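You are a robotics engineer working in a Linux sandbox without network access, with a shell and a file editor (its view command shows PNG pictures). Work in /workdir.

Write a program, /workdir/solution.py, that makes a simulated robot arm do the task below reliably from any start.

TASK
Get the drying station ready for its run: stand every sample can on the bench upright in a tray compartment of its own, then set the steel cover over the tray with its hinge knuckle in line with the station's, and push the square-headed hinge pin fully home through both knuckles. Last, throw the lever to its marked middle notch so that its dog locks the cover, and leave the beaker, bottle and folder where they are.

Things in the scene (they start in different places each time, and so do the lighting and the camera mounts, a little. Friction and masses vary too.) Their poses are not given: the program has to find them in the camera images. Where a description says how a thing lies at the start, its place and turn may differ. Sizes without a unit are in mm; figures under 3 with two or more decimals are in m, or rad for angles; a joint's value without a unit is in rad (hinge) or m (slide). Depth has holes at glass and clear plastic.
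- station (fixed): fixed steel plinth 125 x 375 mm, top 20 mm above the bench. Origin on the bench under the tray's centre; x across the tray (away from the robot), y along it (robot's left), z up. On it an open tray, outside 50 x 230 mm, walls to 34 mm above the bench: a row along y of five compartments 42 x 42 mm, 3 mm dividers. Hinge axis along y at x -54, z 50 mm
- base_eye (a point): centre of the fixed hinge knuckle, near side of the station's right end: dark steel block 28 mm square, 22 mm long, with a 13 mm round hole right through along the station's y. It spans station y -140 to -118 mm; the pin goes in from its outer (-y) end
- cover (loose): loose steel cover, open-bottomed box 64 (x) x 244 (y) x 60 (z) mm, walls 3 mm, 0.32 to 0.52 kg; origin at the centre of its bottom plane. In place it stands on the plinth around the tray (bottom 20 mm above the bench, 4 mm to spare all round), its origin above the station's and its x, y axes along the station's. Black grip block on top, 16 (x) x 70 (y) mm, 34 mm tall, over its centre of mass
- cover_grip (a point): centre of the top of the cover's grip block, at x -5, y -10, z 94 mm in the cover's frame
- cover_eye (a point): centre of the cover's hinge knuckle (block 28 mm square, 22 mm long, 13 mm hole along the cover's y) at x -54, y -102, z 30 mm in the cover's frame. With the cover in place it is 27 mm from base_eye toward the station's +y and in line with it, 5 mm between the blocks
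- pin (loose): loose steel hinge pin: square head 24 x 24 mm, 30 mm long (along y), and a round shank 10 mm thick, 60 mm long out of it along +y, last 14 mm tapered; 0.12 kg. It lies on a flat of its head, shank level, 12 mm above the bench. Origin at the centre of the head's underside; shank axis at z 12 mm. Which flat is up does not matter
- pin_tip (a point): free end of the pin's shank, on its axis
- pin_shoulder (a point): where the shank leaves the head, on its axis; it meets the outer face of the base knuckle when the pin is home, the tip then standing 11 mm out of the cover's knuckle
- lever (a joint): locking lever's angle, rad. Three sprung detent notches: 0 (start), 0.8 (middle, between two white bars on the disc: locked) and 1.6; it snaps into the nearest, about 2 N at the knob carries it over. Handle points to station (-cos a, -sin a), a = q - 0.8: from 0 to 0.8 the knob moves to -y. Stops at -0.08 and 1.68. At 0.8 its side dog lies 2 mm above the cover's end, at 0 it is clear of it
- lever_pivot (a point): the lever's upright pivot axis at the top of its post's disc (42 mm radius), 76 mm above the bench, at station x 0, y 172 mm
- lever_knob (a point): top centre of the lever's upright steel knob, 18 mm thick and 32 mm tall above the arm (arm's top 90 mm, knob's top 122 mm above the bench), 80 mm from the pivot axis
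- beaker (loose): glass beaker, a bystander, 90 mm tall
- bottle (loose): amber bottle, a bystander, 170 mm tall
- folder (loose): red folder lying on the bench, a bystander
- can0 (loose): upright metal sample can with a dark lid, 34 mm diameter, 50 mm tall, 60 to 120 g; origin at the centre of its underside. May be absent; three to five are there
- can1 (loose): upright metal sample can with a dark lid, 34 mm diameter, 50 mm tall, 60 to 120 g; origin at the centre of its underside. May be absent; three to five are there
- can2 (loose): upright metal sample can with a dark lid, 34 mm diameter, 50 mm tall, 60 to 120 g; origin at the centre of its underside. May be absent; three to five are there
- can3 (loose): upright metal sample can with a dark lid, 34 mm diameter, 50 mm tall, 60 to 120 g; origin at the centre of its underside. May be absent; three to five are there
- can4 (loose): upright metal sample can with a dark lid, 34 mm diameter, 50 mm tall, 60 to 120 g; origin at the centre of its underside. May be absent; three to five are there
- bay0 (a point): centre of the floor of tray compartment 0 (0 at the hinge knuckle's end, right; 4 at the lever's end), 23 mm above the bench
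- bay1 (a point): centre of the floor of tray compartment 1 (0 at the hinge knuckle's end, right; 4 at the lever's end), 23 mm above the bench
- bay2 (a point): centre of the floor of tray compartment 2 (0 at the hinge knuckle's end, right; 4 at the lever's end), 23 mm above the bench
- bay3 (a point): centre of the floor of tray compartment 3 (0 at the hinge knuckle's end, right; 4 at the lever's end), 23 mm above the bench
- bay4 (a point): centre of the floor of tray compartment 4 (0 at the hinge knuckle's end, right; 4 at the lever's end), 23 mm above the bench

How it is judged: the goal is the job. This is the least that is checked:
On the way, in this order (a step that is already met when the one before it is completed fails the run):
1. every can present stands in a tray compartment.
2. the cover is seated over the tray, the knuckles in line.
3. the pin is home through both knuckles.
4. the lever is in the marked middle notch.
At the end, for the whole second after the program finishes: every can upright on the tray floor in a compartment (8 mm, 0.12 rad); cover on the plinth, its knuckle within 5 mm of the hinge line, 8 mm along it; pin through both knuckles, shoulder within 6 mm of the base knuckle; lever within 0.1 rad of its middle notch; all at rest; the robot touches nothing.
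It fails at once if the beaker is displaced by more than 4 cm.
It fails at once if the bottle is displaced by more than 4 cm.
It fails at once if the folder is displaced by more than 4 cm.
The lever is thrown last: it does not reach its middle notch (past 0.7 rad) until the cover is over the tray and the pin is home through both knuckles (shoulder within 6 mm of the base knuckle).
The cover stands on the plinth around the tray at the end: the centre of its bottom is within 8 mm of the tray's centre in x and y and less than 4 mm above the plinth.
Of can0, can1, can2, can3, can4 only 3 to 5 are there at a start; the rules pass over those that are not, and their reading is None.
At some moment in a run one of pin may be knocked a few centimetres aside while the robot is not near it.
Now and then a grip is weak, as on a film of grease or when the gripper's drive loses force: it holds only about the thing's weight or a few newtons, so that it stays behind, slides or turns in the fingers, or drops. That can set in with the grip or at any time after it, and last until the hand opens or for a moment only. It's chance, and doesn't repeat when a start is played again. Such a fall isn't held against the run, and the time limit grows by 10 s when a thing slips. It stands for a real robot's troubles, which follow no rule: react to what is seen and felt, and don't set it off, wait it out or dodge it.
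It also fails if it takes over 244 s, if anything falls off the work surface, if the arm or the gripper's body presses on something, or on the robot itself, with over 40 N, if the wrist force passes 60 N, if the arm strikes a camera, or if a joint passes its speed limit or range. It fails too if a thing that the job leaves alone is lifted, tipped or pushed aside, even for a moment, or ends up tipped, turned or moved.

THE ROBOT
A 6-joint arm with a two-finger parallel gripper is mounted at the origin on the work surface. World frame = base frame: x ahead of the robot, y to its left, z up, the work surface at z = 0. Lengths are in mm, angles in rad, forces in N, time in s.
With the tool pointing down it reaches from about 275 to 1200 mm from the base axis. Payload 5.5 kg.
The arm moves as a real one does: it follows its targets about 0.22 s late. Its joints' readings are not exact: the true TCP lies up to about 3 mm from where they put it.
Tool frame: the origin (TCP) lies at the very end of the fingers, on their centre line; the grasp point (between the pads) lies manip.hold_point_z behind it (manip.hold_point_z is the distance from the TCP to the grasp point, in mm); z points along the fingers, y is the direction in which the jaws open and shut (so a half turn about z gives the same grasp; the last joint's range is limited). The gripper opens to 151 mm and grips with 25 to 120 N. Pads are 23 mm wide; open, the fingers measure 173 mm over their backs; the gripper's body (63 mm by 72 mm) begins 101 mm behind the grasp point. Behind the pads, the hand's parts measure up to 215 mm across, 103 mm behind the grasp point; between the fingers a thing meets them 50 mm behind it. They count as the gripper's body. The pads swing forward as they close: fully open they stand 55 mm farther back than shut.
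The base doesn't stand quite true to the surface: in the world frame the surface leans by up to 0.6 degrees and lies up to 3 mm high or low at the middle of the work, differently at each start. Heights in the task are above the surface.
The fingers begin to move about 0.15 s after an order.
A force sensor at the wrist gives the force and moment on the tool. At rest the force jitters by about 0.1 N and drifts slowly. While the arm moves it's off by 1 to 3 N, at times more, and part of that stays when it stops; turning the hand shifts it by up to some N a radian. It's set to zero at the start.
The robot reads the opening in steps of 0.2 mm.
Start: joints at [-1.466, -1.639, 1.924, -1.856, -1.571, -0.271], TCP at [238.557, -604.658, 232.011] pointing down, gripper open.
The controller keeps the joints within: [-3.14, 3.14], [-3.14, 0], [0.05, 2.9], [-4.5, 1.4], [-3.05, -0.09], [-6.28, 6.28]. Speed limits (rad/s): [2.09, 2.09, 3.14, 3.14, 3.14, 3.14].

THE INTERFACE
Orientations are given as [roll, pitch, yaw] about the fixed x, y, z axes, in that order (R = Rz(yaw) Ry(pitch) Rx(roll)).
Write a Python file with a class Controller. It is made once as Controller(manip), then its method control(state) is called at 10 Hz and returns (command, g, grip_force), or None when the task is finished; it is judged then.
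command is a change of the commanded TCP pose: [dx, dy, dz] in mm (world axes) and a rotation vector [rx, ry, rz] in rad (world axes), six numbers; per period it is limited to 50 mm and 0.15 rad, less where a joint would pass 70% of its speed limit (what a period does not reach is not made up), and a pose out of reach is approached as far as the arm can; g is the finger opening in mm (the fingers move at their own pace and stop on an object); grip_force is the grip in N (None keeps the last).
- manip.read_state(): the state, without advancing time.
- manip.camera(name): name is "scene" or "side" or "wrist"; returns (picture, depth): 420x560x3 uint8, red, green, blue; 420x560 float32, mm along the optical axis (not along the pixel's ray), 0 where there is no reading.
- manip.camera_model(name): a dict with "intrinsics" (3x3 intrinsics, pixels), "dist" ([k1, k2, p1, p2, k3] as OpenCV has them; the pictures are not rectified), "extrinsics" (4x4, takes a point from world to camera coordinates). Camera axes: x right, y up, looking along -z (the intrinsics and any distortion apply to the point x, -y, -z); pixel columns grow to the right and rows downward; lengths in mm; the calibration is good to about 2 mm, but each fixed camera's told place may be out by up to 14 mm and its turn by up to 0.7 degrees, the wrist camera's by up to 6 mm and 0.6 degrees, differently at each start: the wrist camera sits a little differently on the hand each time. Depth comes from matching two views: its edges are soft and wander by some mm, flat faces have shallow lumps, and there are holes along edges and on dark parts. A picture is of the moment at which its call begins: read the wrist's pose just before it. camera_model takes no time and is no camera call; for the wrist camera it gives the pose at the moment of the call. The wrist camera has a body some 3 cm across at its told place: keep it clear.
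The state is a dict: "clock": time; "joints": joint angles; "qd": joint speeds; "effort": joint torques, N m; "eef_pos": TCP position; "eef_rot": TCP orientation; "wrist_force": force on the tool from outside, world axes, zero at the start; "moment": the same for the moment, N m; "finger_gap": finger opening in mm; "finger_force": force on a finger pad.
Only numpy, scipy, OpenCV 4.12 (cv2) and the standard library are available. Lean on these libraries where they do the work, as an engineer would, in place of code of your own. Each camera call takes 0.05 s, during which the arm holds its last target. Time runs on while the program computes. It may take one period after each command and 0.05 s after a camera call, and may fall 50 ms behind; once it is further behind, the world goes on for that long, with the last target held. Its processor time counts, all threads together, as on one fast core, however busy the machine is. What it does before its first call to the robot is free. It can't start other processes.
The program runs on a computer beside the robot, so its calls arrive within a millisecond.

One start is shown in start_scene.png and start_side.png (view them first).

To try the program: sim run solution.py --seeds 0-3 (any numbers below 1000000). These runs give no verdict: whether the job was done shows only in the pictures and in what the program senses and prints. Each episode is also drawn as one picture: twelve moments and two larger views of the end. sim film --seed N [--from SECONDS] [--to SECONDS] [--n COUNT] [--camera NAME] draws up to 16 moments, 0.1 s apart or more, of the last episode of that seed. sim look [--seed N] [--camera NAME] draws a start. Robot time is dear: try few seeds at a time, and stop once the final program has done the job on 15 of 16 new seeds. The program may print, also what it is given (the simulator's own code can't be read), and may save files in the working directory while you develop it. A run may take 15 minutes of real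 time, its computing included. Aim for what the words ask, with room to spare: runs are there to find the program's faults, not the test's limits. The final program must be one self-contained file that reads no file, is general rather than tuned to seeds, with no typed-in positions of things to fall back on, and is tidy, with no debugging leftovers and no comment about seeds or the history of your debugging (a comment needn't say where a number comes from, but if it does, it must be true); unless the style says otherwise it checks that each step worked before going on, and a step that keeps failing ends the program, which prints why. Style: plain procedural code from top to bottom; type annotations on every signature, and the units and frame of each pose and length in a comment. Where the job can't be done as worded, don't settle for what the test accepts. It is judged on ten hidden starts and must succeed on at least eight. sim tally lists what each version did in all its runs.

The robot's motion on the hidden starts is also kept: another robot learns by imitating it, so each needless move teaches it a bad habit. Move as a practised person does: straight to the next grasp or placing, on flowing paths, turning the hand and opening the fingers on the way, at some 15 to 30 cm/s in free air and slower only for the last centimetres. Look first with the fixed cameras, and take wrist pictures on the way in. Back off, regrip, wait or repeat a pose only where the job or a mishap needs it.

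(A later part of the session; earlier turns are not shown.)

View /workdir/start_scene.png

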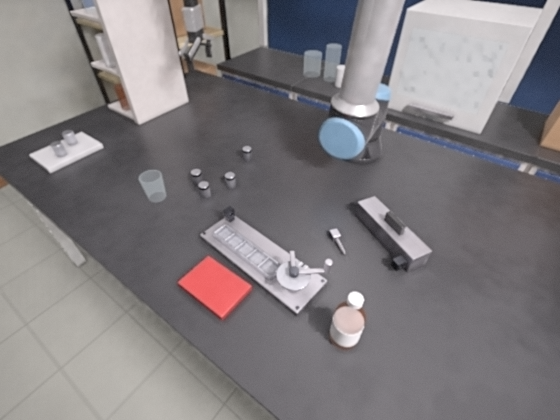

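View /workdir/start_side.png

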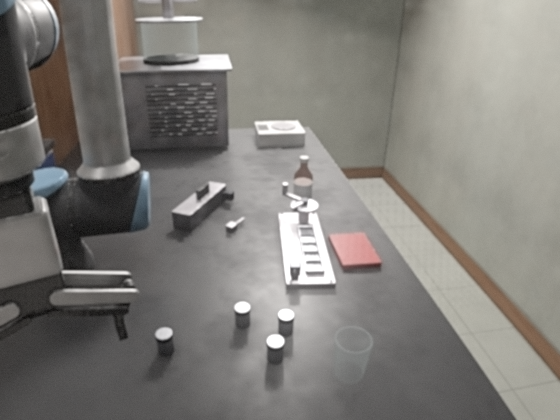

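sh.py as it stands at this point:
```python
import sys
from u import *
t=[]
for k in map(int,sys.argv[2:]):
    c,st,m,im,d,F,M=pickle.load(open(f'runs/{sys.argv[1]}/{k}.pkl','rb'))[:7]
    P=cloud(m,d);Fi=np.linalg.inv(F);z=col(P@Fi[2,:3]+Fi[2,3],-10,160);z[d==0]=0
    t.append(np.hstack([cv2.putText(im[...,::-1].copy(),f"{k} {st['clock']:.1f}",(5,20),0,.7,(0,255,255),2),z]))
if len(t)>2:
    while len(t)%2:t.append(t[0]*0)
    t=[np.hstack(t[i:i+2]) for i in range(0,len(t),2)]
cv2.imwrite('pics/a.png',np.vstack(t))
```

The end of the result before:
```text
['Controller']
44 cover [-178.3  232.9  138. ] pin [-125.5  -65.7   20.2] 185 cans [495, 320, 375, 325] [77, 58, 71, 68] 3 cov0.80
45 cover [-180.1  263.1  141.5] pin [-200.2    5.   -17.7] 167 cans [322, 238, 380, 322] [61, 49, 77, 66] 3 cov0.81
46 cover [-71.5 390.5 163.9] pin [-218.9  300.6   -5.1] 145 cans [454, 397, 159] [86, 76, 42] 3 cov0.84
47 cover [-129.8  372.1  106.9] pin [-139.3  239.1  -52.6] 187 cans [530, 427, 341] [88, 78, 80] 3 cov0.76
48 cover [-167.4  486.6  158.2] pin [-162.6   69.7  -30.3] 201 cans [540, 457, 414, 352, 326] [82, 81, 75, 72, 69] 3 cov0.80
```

```bash
cd /workdir && md5sum solution.py && sim run solution.py --seeds 200-203 2>&1 | tee final_a.txt
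```

```text
6952850fd979678700cbced6b83eeba4  solution.py
seed 200: ran (42.4 s)
  peaks (forces smoothed over 0.04 s; joint_speed as a share of its limit): {'wrist_N': 16.66, 'joint_speed': 0.54}
  printed:
    done: 3 cans in the tray, cover seated, pin home, lever at 0.79 rad
seed 201: ran (56.9 s)
  peaks (forces smoothed over 0.04 s; joint_speed as a share of its limit): {'wrist_N': 14.61, 'joint_speed': 0.57}
  printed:
    done: 5 cans in the tray, cover seated, pin home, lever at 0.78 rad
seed 202: ran (57.4 s)
  peaks (forces smoothed over 0.04 s; joint_speed as a share of its limit): {'wrist_N': 14.71, 'joint_speed': 0.5}
  printed:
    done: 5 cans in the tray, cover seated, pin home, lever at 0.78 rad
seed 203: ran (62.8 s)
  peaks (forces smoothed over 0.04 s; joint_speed as a share of its limit): {'wrist_N': 15.26, 'joint_speed': 0.55}
  printed:
    48.8 s, insert_pin: it slipped out of the fingers
    done: 5 cans in the tray, cover seated, pin home, lever at 0.78 rad
seed 200 drawn, picture: /workdir/pics/film_91_200.png
seed 201 drawn, picture: /workdir/pics/film_91_201.png
seed 202 drawn, picture: /workdir/pics/film_91_202.png
seed 203 drawn, picture: /workdir/pics/film_91_203.png
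4 run
```

```bash
cd /workdir && sim run solution.py --seeds 204-207 2>&1 | tee final_b.txt; cat > mont.py <<'EOF'
import cv2,sys,glob,numpy as np
ims=[]
for s in sys.argv[1:]:
    f=sorted(glob.glob(f'pics/film_*_{s}.png'))[-1];im=cv2.imread(f)[675:]
    cv2.putText(im,s,(10,60),0,1,(0,255,255),2);ims.append(im)
cv2.imwrite('pics/a.png',np.vstack(ims))
EOF
python3 mont.py 200 201 202 203
```

View /workdir/pics/a.png

```text
seed 204: ran (47.6 s)
  peaks (forces smoothed over 0.04 s; joint_speed as a share of its limit): {'wrist_N': 12.38, 'joint_speed': 0.48}
  printed:
    22.4 s, seat_cover: it slipped out of the fingers
    33.1 s, insert_pin: it slipped out of the fingers
    done: 3 cans in the tray, cover seated, pin home, lever at 0.78 rad
seed 205: ran (69.6 s)
  peaks (forces smoothed over 0.04 s; joint_speed as a share of its limit): {'wrist_N': 14.11, 'joint_speed': 0.53}
  printed:
    50.2 s, insert_pin: the pin has to be moved before it can be gripped by its flats
    done: 5 cans in the tray, cover seated, pin home, lever at 0.79 rad
seed 206: ran (57.3 s)
  peaks (forces smoothed over 0.04 s; joint_speed as a share of its limit): {'wrist_N': 14.02, 'joint_speed': 0.39}
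  printed:
    done: 5 cans in the tray, cover seated, pin home, lever at 0.79 rad
seed 207: ran (42.2 s)
  peaks (forces smoothed over 0.04 s; joint_speed as a share of its limit): {'wrist_N': 13.63, 'joint_speed': 0.56}
  printed:
    done: 3 cans in the tray, cover seated, pin home, lever at 0.78 rad
seed 204 drawn, picture: /workdir/pics/film_95_204.png
seed 205 drawn, picture: /workdir/pics/film_95_205.png
seed 206 drawn, picture: /workdir/pics/film_95_206.png
seed 207 drawn, picture: /workdir/pics/film_95_207.png
4 run
```

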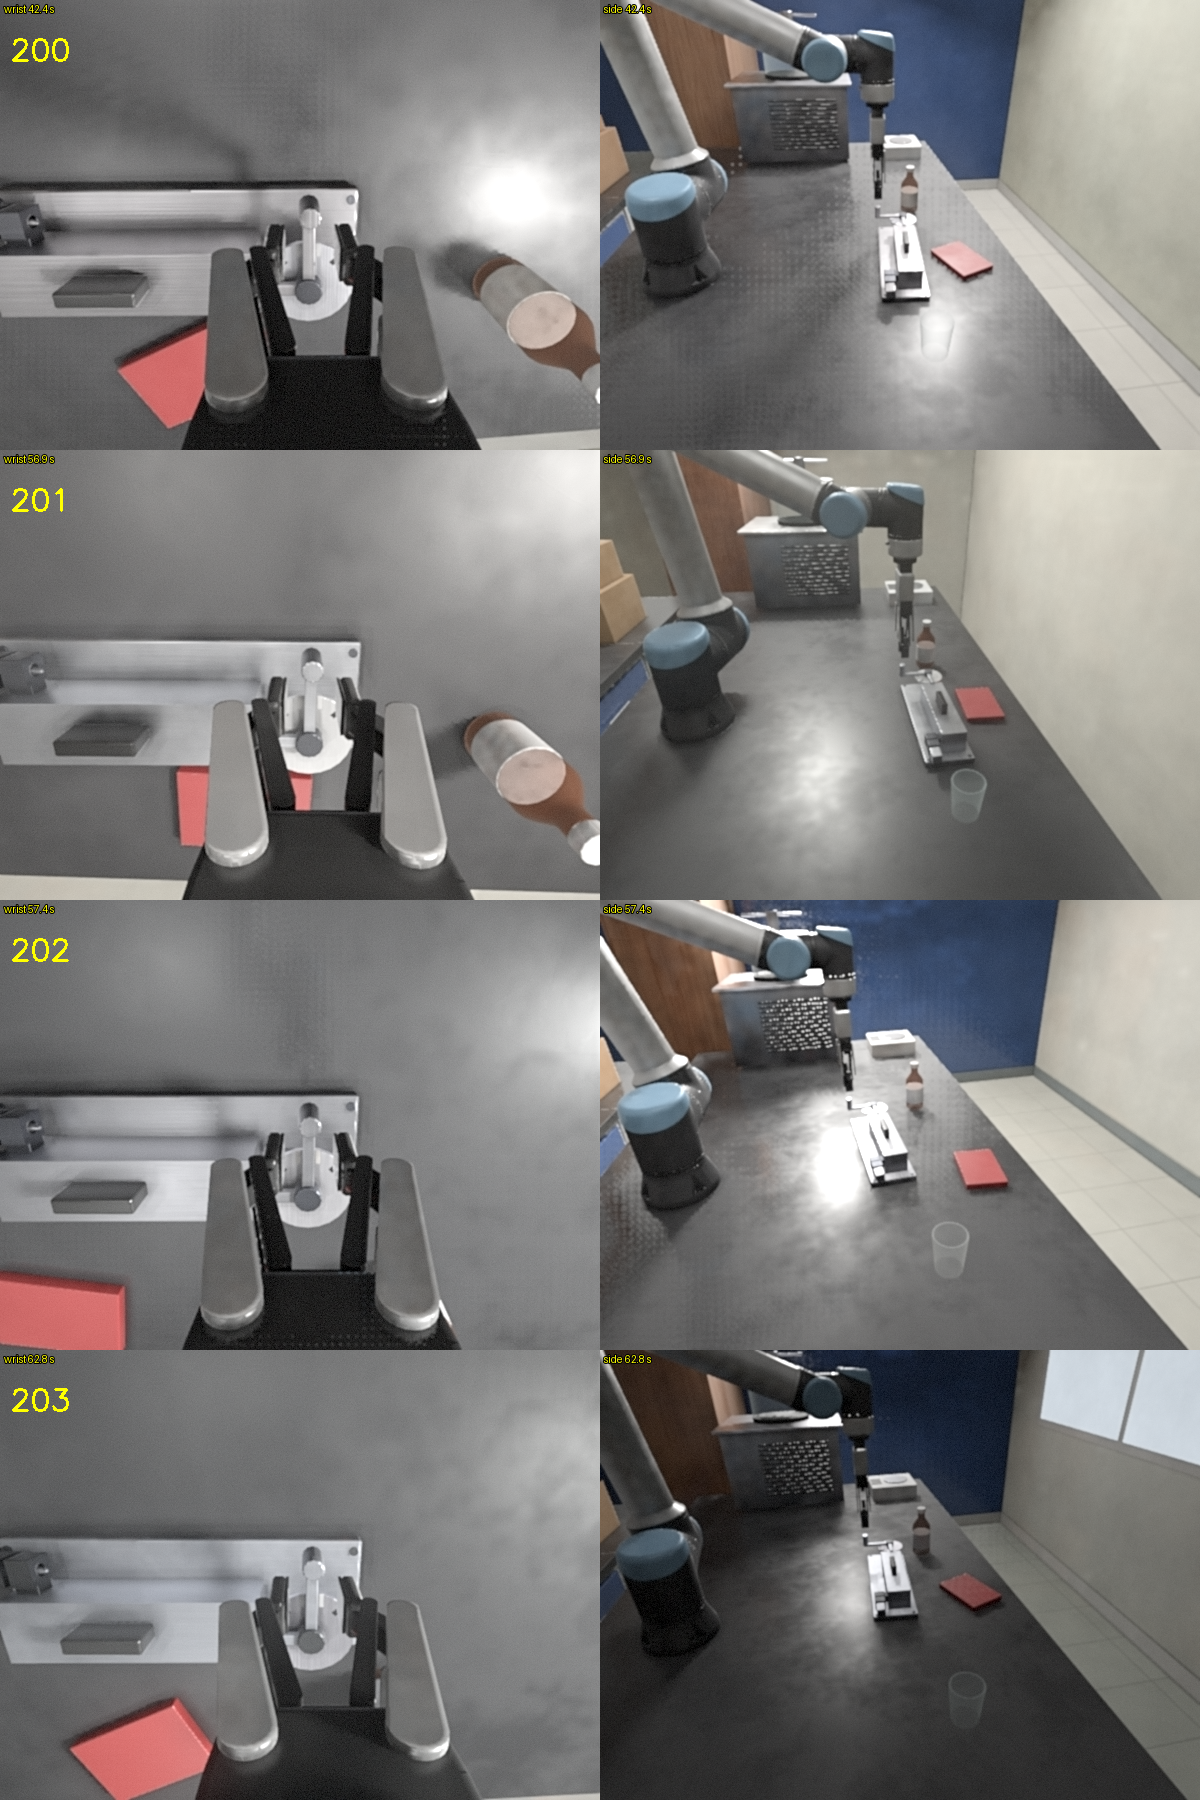

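```bash
cd /workdir && sim run solution.py --seeds 208-211 2>&1 | tee final_c.txt; python3 mont.py 204 205 206 207
```

View /workdir/pics/a.png

```text
seed 208: ran (44.1 s)
  peaks (forces smoothed over 0.04 s; joint_speed as a share of its limit): {'wrist_N': 13.09, 'joint_speed': 0.53}
  printed:
    done: 3 cans in the tray, cover seated, pin home, lever at 0.78 rad
seed 209: ran (57.4 s)
  peaks (forces smoothed over 0.04 s; joint_speed as a share of its limit): {'wrist_N': 13.54, 'joint_speed': 0.47}
  printed:
    done: 5 cans in the tray, cover seated, pin home, lever at 0.78 rad
seed 210: ran (42.4 s)
  peaks (forces smoothed over 0.04 s; joint_speed as a share of its limit): {'wrist_N': 13.11, 'joint_speed': 0.52}
  printed:
    done: 3 cans in the tray, cover seated, pin home, lever at 0.78 rad
seed 211: ran (60.3 s)
  peaks (forces smoothed over 0.04 s; joint_speed as a share of its limit): {'wrist_N': 14.32, 'joint_speed': 0.51}
  printed:
    24.6 s, load_can: it slipped out of the fingers
    done: 5 cans in the tray, cover seated, pin home, lever at 0.79 rad
seed 208 drawn, picture: /workdir/pics/film_99_208.png
seed 209 drawn, picture: /workdir/pics/film_99_209.png
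seed 210 drawn, picture: /workdir/pics/film_99_210.png
seed 211 drawn, picture: /workdir/pics/film_99_211.png
4 run
```

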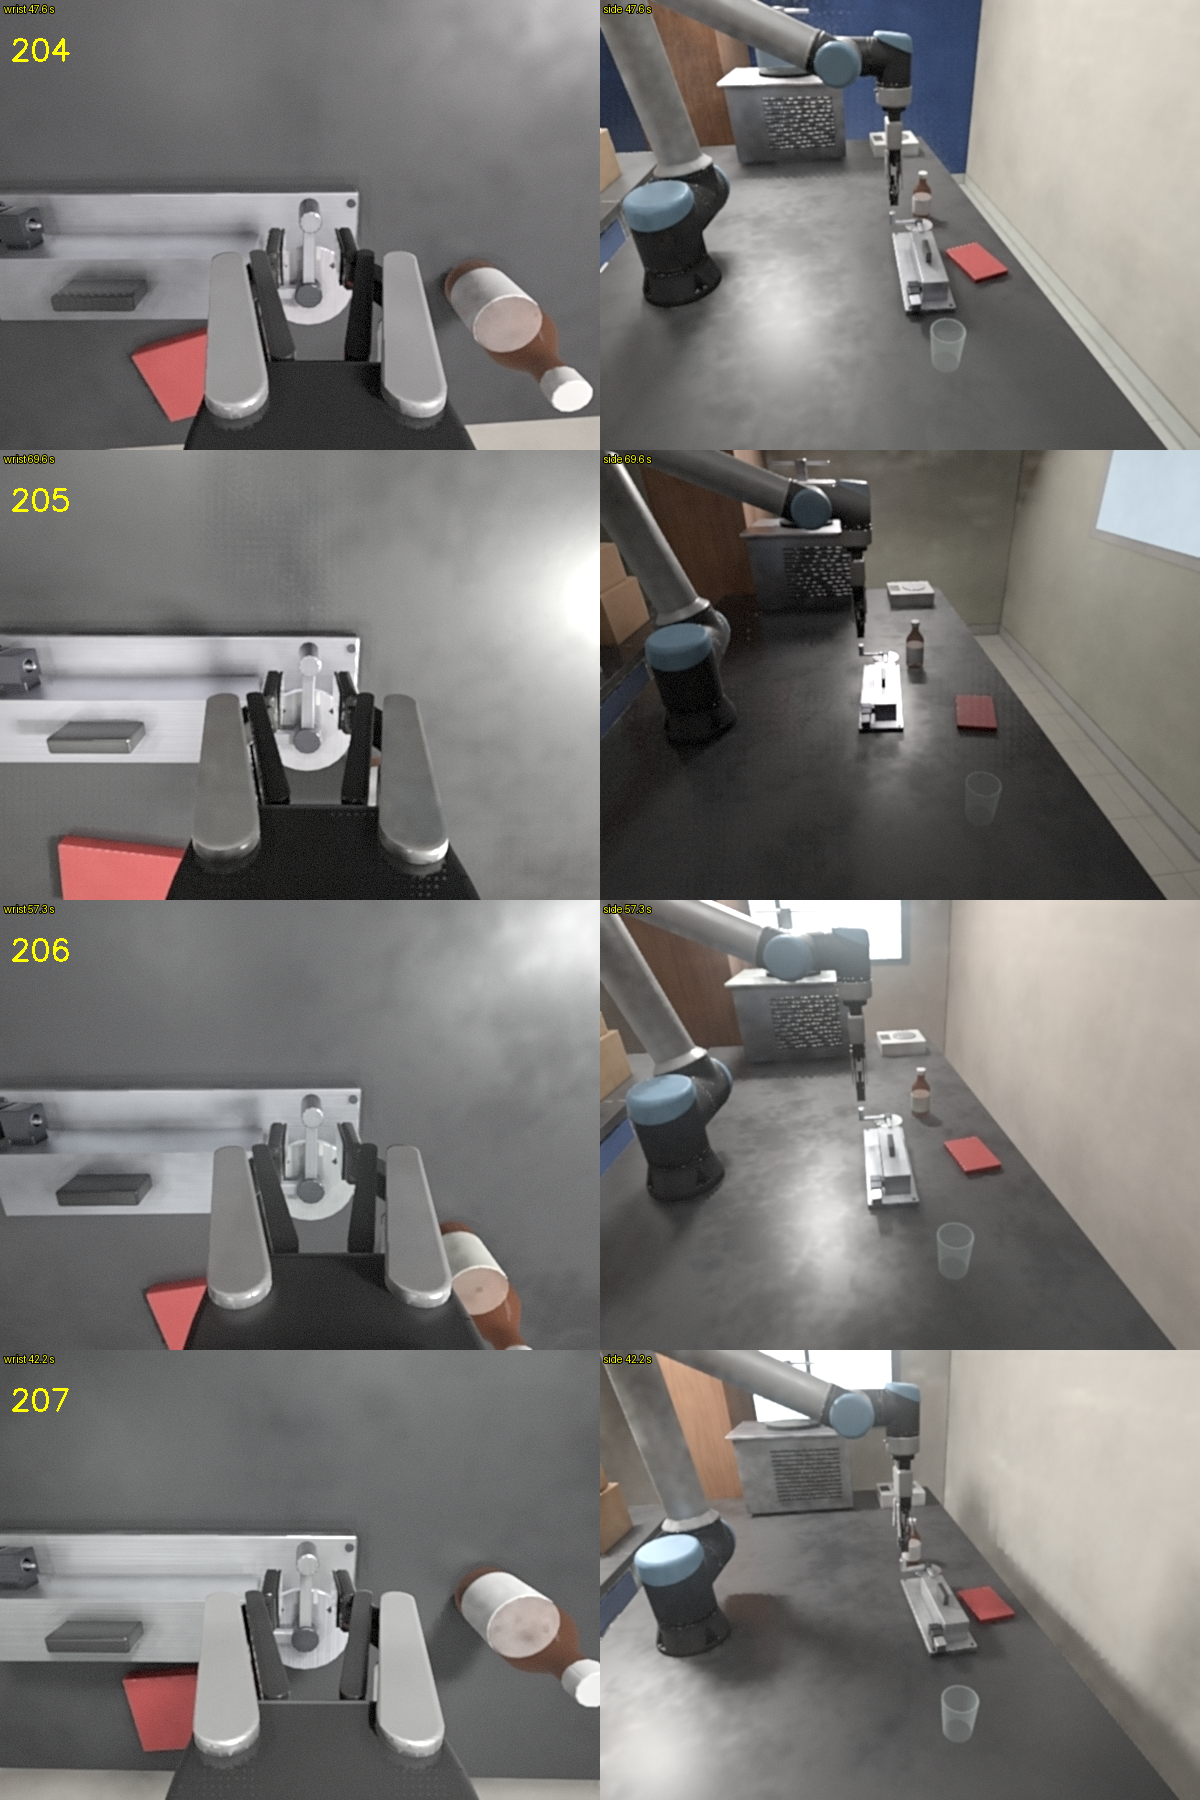

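```bash
cd /workdir && sim run solution.py --seeds 212-215 2>&1 | tee final_d.txt; python3 mont.py 208 209 210 211; cp pics/a.png pics/b.png; python3 mont.py 212 213 214 215; sim tally | tail -3; md5sum solution.py
```

View /workdir/pics/b.png

View /workdir/pics/a.png

```text
seed 212: ran (55.0 s)
  peaks (forces smoothed over 0.04 s; joint_speed as a share of its limit): {'wrist_N': 14.29, 'joint_speed': 0.39}
  printed:
    39.8 s, insert_pin: it slipped out of the fingers
    done: 4 cans in the tray, cover seated, pin home, lever at 0.79 rad
seed 213: ran (42.45 s)
  peaks (forces smoothed over 0.04 s; joint_speed as a share of its limit): {'wrist_N': 15.19, 'joint_speed': 0.55}
  printed:
    done: 3 cans in the tray, cover seated, pin home, lever at 0.78 rad
seed 214: ran (47.1 s)
  peaks (forces smoothed over 0.04 s; joint_speed as a share of its limit): {'wrist_N': 13.14, 'joint_speed': 0.46}
  printed:
    25.4 s, seat_cover: it slipped out of the fingers
    done: 3 cans in the tray, cover seated, pin home, lever at 0.79 rad
seed 215: ran (49.9 s)
  peaks (forces smoothed over 0.04 s; joint_speed as a share of its limit): {'wrist_N': 12.66, 'joint_speed': 0.39}
  printed:
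    17.2 s, load_can: it slipped out of the fingers
    27.6 s, seat_cover: it slipped out of the fingers
    done: 3 cans in the tray, cover seated, pin home, lever at 0.79 rad
seed 212 drawn, picture: /workdir/pics/film_103_212.png
seed 213 drawn, picture: /workdir/pics/film_103_213.png
seed 214 drawn, picture: /workdir/pics/film_103_214.png
seed 215 drawn, picture: /workdir/pics/film_103_215.png
4 run
version 10, dev.py: 4 runs, on seeds 12-15; peak wrist force 60 N, highest fall 71 mm, largest shift of a thing to be left alone 0 mm
version 11, dev.py: 12 runs, on seeds 16-27; peak wrist force 16 N, highest fall 13 mm, largest shift of a thing to be left alone 0 mm
version 12, solution.py as it stands: 16 runs, on seeds 200-215; peak wrist force 17 N, highest fall 7 mm, largest shift of a thing to be left alone 0 mm
6952850fd979678700cbced6b83eeba4  solution.py
```

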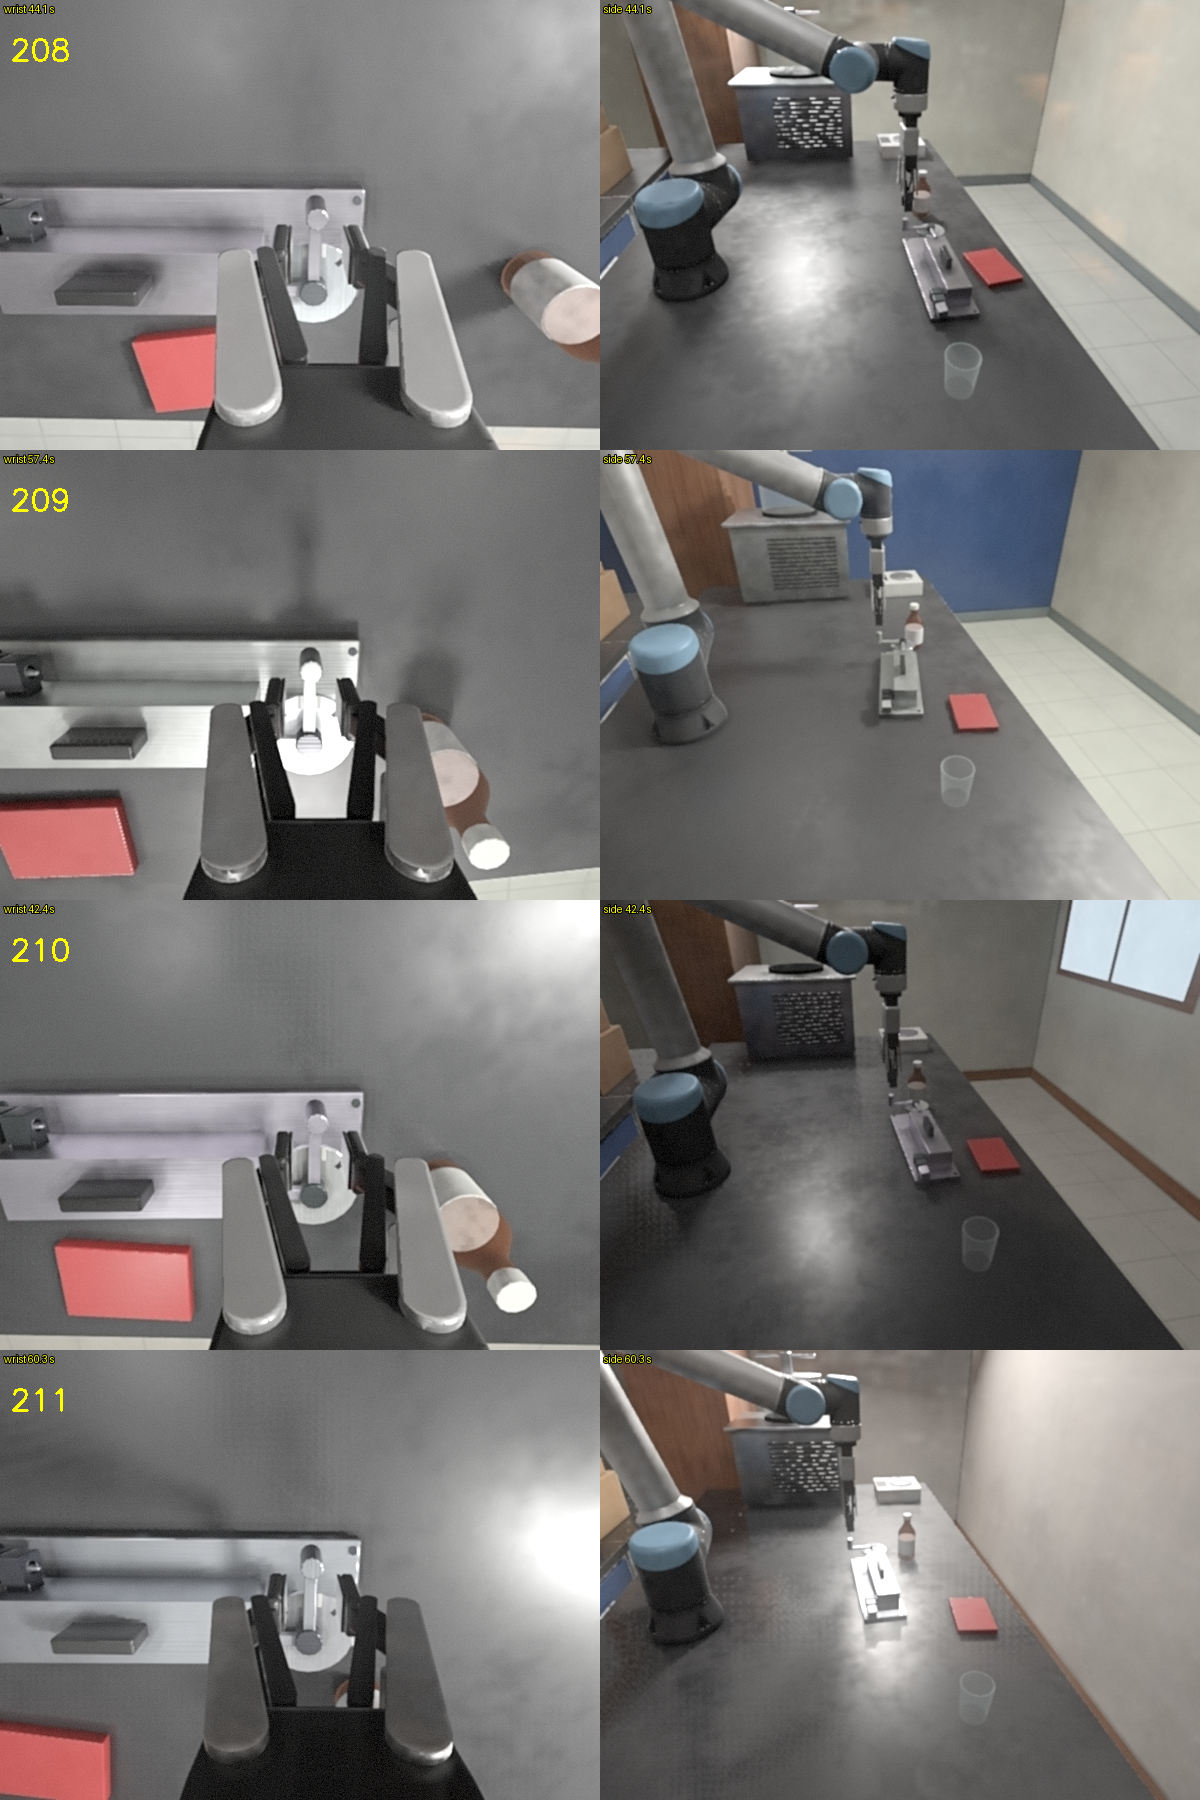

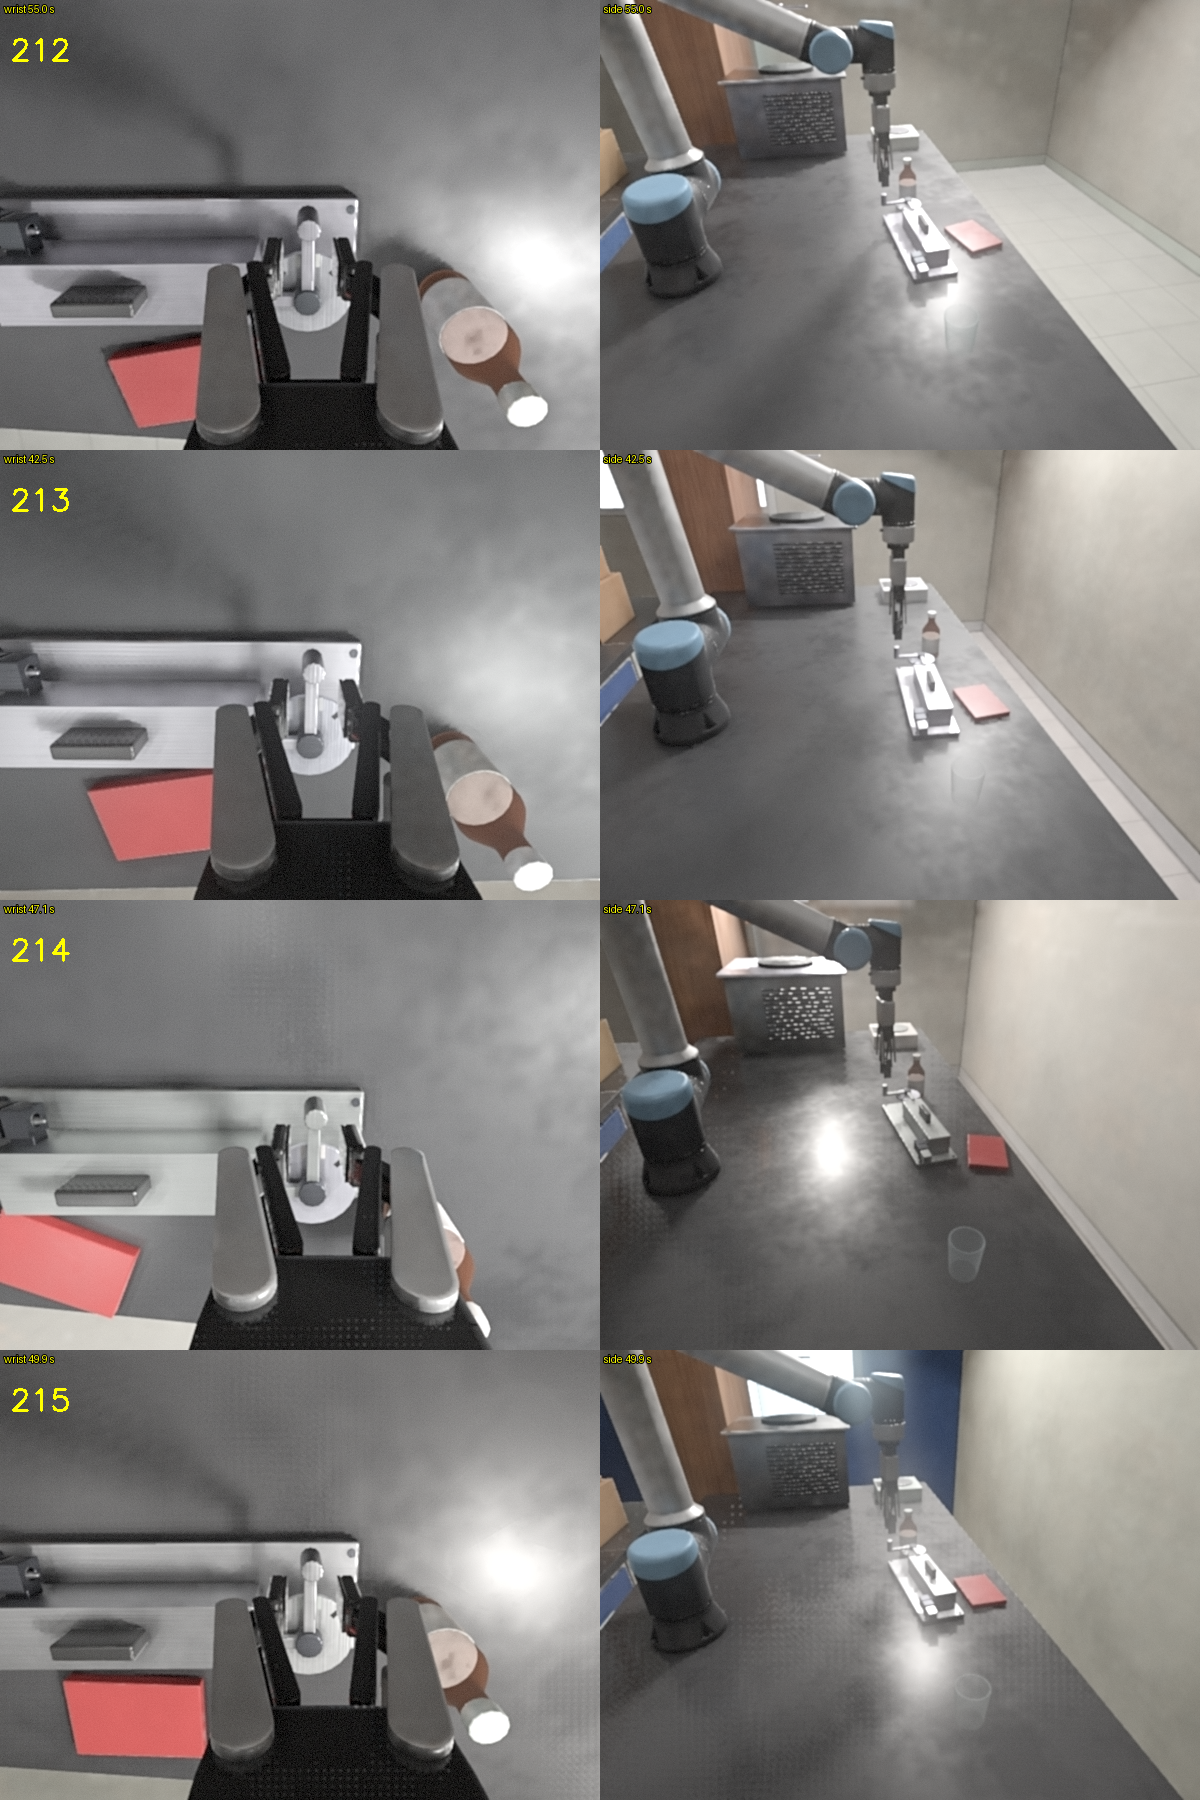

